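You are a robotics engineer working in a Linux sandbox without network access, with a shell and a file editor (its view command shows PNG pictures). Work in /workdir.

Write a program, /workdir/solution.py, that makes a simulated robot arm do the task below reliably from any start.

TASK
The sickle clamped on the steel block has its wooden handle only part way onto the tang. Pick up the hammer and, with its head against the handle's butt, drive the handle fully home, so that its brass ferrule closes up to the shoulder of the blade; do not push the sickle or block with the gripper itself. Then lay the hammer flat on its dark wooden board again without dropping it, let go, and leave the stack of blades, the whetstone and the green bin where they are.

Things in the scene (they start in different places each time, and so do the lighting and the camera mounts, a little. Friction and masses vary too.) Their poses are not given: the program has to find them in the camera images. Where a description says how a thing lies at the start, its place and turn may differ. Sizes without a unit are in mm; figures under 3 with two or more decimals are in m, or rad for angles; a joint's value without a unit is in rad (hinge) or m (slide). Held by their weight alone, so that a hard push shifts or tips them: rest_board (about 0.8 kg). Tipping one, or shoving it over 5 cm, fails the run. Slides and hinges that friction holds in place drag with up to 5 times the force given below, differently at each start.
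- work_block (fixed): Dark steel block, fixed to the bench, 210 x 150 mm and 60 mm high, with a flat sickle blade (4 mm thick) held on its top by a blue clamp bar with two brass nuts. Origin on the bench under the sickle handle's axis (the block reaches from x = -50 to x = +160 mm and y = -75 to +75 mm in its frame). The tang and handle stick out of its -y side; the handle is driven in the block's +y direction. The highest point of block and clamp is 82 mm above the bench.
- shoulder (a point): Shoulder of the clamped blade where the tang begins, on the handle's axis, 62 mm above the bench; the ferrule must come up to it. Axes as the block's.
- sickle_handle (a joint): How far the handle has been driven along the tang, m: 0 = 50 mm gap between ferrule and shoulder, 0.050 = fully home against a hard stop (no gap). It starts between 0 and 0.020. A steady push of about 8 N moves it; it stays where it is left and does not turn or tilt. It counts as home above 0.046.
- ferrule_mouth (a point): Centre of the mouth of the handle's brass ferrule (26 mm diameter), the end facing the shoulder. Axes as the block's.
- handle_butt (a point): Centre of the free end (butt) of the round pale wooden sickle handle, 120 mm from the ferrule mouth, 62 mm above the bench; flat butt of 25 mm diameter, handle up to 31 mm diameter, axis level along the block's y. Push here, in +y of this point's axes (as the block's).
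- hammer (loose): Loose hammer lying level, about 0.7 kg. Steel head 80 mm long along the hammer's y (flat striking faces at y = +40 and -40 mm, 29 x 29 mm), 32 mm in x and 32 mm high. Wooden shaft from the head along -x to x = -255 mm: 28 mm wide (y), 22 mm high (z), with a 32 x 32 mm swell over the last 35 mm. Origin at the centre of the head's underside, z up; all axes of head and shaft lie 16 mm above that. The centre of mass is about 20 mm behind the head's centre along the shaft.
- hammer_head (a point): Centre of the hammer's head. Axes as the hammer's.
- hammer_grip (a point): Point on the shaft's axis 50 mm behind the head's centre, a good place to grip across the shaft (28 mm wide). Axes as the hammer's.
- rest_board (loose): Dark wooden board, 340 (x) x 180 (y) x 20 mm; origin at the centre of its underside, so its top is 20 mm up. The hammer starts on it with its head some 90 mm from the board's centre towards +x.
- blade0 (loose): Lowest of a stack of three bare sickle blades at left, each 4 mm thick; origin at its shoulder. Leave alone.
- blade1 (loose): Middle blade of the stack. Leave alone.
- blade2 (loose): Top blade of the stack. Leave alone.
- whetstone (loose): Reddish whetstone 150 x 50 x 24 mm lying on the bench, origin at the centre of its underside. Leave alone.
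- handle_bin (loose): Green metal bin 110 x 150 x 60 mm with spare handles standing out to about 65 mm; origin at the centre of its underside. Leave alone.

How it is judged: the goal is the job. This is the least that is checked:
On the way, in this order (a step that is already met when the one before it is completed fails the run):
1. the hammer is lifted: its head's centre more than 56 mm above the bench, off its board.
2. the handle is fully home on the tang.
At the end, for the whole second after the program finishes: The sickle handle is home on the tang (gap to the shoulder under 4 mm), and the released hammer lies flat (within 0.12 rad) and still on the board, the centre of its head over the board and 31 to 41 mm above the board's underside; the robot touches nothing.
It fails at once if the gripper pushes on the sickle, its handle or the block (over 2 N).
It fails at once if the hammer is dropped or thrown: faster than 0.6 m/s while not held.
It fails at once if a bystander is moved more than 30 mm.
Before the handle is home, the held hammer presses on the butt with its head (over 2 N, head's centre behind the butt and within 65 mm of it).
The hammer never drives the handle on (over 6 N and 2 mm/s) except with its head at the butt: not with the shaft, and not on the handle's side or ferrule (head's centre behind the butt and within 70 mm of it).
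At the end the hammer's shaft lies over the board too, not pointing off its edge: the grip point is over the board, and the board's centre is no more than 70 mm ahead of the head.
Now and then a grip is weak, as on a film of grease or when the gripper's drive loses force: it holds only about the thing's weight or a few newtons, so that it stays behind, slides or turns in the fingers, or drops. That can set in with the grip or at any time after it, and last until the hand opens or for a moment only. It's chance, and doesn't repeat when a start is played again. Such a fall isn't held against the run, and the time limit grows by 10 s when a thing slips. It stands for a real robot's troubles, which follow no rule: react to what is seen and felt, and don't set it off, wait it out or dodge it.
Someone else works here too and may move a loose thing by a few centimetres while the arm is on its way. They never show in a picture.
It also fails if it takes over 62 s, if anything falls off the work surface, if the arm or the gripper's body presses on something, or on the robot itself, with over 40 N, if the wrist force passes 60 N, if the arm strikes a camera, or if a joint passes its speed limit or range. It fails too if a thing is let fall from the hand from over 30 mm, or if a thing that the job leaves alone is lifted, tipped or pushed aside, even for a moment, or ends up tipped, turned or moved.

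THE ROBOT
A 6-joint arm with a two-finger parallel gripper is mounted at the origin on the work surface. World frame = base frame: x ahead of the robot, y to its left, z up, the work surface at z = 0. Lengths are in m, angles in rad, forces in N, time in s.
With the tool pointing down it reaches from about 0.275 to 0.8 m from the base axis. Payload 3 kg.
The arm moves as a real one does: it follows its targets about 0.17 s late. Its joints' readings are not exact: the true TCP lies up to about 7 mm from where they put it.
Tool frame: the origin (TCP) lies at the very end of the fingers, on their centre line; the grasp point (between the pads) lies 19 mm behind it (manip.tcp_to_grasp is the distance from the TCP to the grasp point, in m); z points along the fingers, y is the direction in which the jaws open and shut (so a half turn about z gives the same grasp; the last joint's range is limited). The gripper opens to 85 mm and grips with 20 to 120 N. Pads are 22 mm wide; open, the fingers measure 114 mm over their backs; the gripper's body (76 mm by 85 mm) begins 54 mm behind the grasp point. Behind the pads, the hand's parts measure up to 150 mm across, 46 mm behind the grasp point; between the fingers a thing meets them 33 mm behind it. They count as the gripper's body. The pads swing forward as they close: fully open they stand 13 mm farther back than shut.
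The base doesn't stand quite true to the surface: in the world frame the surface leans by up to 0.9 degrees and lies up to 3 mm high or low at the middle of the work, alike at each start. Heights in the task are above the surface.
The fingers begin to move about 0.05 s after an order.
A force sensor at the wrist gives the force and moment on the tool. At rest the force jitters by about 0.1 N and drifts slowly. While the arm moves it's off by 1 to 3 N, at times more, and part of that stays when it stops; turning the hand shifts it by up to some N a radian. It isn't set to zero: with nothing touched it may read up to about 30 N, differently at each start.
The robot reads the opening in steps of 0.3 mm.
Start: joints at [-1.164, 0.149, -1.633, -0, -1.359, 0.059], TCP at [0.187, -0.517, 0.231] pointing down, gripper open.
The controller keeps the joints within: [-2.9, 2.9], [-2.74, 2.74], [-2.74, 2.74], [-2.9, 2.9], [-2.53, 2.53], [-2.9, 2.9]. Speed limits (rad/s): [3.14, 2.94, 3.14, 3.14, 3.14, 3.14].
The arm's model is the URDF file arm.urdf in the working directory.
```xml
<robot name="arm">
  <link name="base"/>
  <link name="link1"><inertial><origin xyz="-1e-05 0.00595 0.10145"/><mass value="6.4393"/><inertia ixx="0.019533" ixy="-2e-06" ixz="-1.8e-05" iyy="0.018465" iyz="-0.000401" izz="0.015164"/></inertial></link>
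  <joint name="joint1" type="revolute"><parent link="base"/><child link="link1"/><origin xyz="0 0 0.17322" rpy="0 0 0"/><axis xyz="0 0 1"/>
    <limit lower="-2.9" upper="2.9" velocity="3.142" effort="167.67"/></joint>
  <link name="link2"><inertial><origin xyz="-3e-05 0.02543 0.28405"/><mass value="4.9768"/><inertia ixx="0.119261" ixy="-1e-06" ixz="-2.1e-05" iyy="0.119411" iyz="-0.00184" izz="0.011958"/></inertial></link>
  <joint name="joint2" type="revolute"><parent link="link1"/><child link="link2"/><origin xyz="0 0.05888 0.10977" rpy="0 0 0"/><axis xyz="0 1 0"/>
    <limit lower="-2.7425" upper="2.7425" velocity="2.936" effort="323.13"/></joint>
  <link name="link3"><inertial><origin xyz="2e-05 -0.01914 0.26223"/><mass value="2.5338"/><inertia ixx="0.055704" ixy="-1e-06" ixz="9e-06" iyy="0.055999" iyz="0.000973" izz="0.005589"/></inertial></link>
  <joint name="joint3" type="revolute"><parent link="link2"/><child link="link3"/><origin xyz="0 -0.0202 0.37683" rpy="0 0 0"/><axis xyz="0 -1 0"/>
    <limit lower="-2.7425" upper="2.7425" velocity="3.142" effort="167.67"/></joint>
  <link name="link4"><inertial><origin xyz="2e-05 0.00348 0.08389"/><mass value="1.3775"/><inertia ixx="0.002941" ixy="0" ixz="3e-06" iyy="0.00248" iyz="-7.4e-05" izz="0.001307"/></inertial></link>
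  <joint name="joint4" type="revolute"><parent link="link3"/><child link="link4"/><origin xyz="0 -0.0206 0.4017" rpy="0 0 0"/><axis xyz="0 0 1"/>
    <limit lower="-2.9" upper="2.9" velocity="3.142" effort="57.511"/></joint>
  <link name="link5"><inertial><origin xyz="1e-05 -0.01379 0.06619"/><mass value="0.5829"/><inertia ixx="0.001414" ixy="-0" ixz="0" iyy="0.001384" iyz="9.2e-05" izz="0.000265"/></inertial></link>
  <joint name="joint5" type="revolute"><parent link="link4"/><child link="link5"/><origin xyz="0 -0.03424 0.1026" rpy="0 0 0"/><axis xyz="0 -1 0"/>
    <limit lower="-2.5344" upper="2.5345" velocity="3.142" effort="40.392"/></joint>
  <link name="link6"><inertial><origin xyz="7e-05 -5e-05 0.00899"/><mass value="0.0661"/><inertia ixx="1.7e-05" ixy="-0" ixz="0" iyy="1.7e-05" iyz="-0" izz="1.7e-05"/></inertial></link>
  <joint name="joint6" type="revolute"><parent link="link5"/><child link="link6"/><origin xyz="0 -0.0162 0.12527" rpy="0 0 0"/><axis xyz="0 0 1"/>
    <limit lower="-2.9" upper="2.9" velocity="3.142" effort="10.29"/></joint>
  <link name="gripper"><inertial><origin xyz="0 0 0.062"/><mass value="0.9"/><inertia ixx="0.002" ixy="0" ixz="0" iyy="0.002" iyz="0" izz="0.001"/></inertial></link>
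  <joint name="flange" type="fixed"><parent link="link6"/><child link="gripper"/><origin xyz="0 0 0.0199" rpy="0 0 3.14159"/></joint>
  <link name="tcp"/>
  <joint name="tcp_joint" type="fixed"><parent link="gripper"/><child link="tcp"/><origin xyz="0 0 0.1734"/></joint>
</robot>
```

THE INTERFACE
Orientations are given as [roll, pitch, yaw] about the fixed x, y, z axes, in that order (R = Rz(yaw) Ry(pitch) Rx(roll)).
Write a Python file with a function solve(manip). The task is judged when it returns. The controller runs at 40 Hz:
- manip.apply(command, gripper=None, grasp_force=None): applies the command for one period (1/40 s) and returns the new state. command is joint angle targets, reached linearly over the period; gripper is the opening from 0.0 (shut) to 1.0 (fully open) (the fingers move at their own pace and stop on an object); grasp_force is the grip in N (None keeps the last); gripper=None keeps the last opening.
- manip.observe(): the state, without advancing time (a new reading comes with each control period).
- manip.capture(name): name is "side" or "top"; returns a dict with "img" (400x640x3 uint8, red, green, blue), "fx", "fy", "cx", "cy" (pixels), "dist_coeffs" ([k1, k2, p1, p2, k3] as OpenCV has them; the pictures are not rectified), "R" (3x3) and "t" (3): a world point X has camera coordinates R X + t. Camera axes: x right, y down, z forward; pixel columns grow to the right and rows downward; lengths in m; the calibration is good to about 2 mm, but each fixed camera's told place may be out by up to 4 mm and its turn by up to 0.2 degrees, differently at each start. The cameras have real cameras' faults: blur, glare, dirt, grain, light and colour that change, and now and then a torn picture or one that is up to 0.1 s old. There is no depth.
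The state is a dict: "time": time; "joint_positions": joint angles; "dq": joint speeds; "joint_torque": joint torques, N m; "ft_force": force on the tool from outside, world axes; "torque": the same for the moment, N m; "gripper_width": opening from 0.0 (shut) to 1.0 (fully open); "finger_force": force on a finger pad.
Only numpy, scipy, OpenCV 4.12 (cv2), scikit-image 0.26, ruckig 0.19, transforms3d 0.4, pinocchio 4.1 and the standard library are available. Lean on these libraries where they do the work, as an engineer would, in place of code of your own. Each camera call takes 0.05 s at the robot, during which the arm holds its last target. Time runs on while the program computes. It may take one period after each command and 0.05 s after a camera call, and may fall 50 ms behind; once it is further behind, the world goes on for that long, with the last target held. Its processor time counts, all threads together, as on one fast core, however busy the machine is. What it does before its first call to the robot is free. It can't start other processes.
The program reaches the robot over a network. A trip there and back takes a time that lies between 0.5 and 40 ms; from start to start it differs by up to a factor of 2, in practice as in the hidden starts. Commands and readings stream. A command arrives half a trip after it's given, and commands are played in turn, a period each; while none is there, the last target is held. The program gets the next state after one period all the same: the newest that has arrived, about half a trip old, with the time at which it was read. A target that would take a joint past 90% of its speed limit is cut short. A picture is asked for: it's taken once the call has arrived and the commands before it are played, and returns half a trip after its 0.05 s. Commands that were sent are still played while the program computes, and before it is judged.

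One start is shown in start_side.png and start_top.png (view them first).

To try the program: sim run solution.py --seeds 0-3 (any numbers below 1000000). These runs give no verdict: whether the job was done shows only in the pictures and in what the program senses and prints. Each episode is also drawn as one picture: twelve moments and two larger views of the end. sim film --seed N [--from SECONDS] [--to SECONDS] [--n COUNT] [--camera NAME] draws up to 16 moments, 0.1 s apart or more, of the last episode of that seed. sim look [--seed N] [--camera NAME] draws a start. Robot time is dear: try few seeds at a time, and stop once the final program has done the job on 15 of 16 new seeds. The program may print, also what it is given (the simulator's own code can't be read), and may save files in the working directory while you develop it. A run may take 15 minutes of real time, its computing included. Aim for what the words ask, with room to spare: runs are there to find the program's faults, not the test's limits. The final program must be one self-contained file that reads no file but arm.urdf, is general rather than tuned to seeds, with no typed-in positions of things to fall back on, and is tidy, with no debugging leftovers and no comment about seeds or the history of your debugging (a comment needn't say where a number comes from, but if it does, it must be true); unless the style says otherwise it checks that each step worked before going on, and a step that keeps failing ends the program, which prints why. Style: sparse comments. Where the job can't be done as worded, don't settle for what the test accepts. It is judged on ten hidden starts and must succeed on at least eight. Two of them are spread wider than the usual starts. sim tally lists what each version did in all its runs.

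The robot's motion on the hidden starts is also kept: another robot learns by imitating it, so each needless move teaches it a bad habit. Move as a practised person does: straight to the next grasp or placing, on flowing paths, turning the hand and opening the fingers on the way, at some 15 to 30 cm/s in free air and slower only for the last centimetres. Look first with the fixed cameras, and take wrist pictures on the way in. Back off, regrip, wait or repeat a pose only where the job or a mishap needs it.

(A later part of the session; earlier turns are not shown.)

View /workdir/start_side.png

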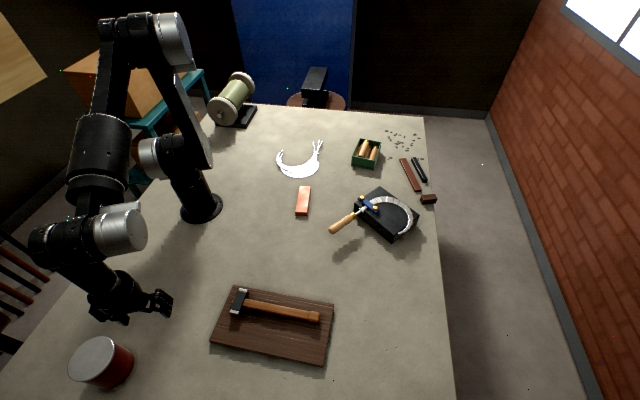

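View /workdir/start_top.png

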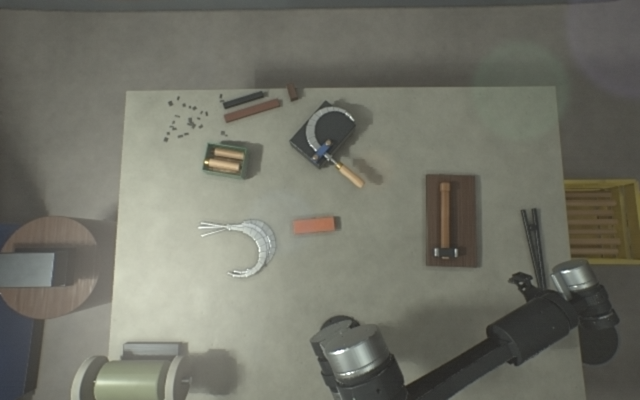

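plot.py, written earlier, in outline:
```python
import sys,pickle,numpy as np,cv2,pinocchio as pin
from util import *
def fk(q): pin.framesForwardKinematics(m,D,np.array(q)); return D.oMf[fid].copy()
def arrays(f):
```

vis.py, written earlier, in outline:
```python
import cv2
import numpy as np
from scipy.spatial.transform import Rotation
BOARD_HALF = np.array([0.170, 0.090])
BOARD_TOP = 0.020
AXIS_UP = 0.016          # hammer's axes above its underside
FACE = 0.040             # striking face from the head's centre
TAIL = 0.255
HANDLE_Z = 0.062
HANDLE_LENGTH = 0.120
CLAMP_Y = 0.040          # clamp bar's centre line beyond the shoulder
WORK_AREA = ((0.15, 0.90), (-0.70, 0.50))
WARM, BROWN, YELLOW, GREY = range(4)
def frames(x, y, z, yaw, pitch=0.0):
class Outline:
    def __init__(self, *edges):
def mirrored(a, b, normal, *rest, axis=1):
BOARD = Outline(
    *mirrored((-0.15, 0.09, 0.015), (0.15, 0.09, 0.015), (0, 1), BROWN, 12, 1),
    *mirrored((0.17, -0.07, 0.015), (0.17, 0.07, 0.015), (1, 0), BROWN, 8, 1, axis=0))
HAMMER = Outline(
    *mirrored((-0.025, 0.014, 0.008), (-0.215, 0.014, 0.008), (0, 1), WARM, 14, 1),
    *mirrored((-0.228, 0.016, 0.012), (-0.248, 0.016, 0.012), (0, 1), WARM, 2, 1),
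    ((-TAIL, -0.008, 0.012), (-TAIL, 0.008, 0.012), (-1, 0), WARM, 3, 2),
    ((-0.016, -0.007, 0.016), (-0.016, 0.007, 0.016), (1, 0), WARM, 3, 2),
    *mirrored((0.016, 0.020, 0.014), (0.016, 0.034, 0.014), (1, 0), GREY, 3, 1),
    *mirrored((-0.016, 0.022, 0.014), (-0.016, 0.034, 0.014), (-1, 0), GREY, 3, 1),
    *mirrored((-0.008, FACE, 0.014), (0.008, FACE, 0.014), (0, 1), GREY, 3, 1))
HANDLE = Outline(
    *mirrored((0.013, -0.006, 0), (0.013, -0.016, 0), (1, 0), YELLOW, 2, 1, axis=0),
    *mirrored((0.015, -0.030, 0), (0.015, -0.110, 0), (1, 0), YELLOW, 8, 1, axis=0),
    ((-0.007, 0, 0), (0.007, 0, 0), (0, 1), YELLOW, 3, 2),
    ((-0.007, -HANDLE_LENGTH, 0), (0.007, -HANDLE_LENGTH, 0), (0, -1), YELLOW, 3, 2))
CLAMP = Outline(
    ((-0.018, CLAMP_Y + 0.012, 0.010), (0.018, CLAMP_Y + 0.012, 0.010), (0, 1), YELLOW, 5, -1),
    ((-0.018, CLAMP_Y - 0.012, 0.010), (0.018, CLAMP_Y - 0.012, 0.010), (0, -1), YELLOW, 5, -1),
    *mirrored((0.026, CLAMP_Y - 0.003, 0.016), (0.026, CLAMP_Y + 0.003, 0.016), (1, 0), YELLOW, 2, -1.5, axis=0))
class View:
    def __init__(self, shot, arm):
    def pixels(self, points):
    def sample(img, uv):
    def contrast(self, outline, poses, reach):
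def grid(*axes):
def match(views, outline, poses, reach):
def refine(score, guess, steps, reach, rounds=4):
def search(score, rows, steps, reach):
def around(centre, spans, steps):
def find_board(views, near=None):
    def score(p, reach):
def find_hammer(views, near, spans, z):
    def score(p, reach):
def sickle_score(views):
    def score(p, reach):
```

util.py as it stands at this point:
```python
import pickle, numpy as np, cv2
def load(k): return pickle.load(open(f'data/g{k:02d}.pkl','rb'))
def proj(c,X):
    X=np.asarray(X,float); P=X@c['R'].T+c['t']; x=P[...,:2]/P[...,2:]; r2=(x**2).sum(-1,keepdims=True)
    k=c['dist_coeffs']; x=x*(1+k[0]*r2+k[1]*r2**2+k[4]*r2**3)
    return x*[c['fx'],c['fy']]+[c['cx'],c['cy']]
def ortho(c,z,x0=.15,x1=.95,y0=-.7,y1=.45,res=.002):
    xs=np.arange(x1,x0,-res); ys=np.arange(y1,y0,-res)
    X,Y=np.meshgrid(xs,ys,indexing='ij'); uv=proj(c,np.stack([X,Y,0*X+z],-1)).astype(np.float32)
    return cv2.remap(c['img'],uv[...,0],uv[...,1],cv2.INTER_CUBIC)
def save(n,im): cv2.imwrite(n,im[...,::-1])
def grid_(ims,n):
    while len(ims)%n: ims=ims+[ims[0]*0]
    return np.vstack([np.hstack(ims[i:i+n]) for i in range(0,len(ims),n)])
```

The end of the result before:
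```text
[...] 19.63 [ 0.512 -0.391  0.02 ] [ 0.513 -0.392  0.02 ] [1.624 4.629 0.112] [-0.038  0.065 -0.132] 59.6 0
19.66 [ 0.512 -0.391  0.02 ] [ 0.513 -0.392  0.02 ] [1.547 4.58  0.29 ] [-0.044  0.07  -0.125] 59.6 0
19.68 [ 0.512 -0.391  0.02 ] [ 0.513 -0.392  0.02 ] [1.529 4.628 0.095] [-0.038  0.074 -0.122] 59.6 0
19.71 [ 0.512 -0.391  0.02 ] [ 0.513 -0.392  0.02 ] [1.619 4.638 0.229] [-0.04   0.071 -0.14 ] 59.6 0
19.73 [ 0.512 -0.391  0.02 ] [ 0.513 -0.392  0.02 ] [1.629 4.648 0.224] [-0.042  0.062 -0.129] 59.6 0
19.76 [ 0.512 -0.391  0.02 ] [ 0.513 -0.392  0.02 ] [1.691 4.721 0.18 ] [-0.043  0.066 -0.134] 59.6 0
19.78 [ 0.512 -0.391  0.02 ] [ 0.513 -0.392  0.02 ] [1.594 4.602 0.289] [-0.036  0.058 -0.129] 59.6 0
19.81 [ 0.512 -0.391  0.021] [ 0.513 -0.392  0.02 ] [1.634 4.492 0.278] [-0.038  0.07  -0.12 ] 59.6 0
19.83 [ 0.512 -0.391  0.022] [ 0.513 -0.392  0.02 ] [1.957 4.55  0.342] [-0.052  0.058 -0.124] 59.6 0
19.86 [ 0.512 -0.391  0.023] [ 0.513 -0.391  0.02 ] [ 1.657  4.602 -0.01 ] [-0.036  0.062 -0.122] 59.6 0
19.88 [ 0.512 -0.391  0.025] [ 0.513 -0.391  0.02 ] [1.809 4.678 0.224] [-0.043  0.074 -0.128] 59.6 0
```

```bash
cd /workdir; python -c "
from plot import *
from vis import *
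np.set_printoptions(precision=4,suppress=True,linewidth=200)
bad=[]
for k in range(24):
  d=load(k)
  for n in ('top','side'):
    a,b=[cv2.blur(c['img'].astype(np.float32).mean(2),(3,3)) for c in d[n]]
    e=np.abs(a/a.mean()-b/b.mean()); r=(e>.2).mean(1)
    if r.max()>.03: print(k,n,np.flatnonzero(r>.03)[[0,-1]],r.max()); bad.append(np.hstack([c['img'] for c in d[n]]))
if bad: save('z.png',np.vstack(bad[:3]))
for f in ('logs/17338_217.pkl','logs/17337_311.pkl','logs/17337_624.pkl'):
  A,sh=arrays(f); tops=[c for n,s,c in sh if n=='top']
  s0,_=find_sickle([View(tops[0],[])])
  for c in (tops[0],tops[3],tops[-2],tops[-1]):
    v=[View(c,[])]; sc=sickle_score(v)
    rows=np.array([[*s0[:3],g] for g in np.arange(-.01,.06,.0005)]); x=sc(rows,.004); print(s0,rows[x.argmax(),3],x.max())
"
```

```text
1 side [ 59 387] 0.4046875
5 side [  0 355] 0.31875
10 side [  0 399] 0.9875
11 side [ 14 399] 0.878125
12 top [ 13 399] 0.85625
12 side [  0 399] 1.0
14 top [ 54 369] 0.66875
20 top [  0 399] 1.0
22 top [  3 399] 0.85
[ 0.5189  0.0939 -0.5338  0.031 ] 0.031000000000000034 0.18136047
[ 0.5189  0.0939 -0.5338  0.031 ] 0.031000000000000034 0.17835954
[ 0.5189  0.0939 -0.5338  0.031 ] -0.001999999999999993 0.16777167
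[ 0.5189  0.0939 -0.5338  0.031 ] -0.0024999999999999935 0.16826084
[0.6488 0.1923 0.0656 0.043 ] 0.042500000000000045 0.2673845
[0.6488 0.1923 0.0656 0.043 ] 0.042500000000000045 0.26620525
[0.6488 0.1923 0.0656 0.043 ] -0.0014999999999999927 0.2637555
[0.6488 0.1923 0.0656 0.043 ] -0.0014999999999999927 0.26402292
[0.6562 0.0521 0.0875 0.038 ] 0.03800000000000004 0.25910446
[0.6562 0.0521 0.0875 0.038 ] 0.03800000000000004 0.25728583
[0.6562 0.0521 0.0875 0.038 ] 0.0005000000000000091 0.25117087
[0.6562 0.0521 0.0875 0.038 ] 0.0005000000000000091 0.25548357
```

View /workdir/z.png

```bash
cd /workdir; python -c "
from util import *
save('z2.png',np.vstack([np.hstack([c['img'] for c in load(k)[n]]) for k,n in ((12,'top'),(14,'top'),(20,'top'),(12,'side'))]))"
```

View /workdir/z2.png

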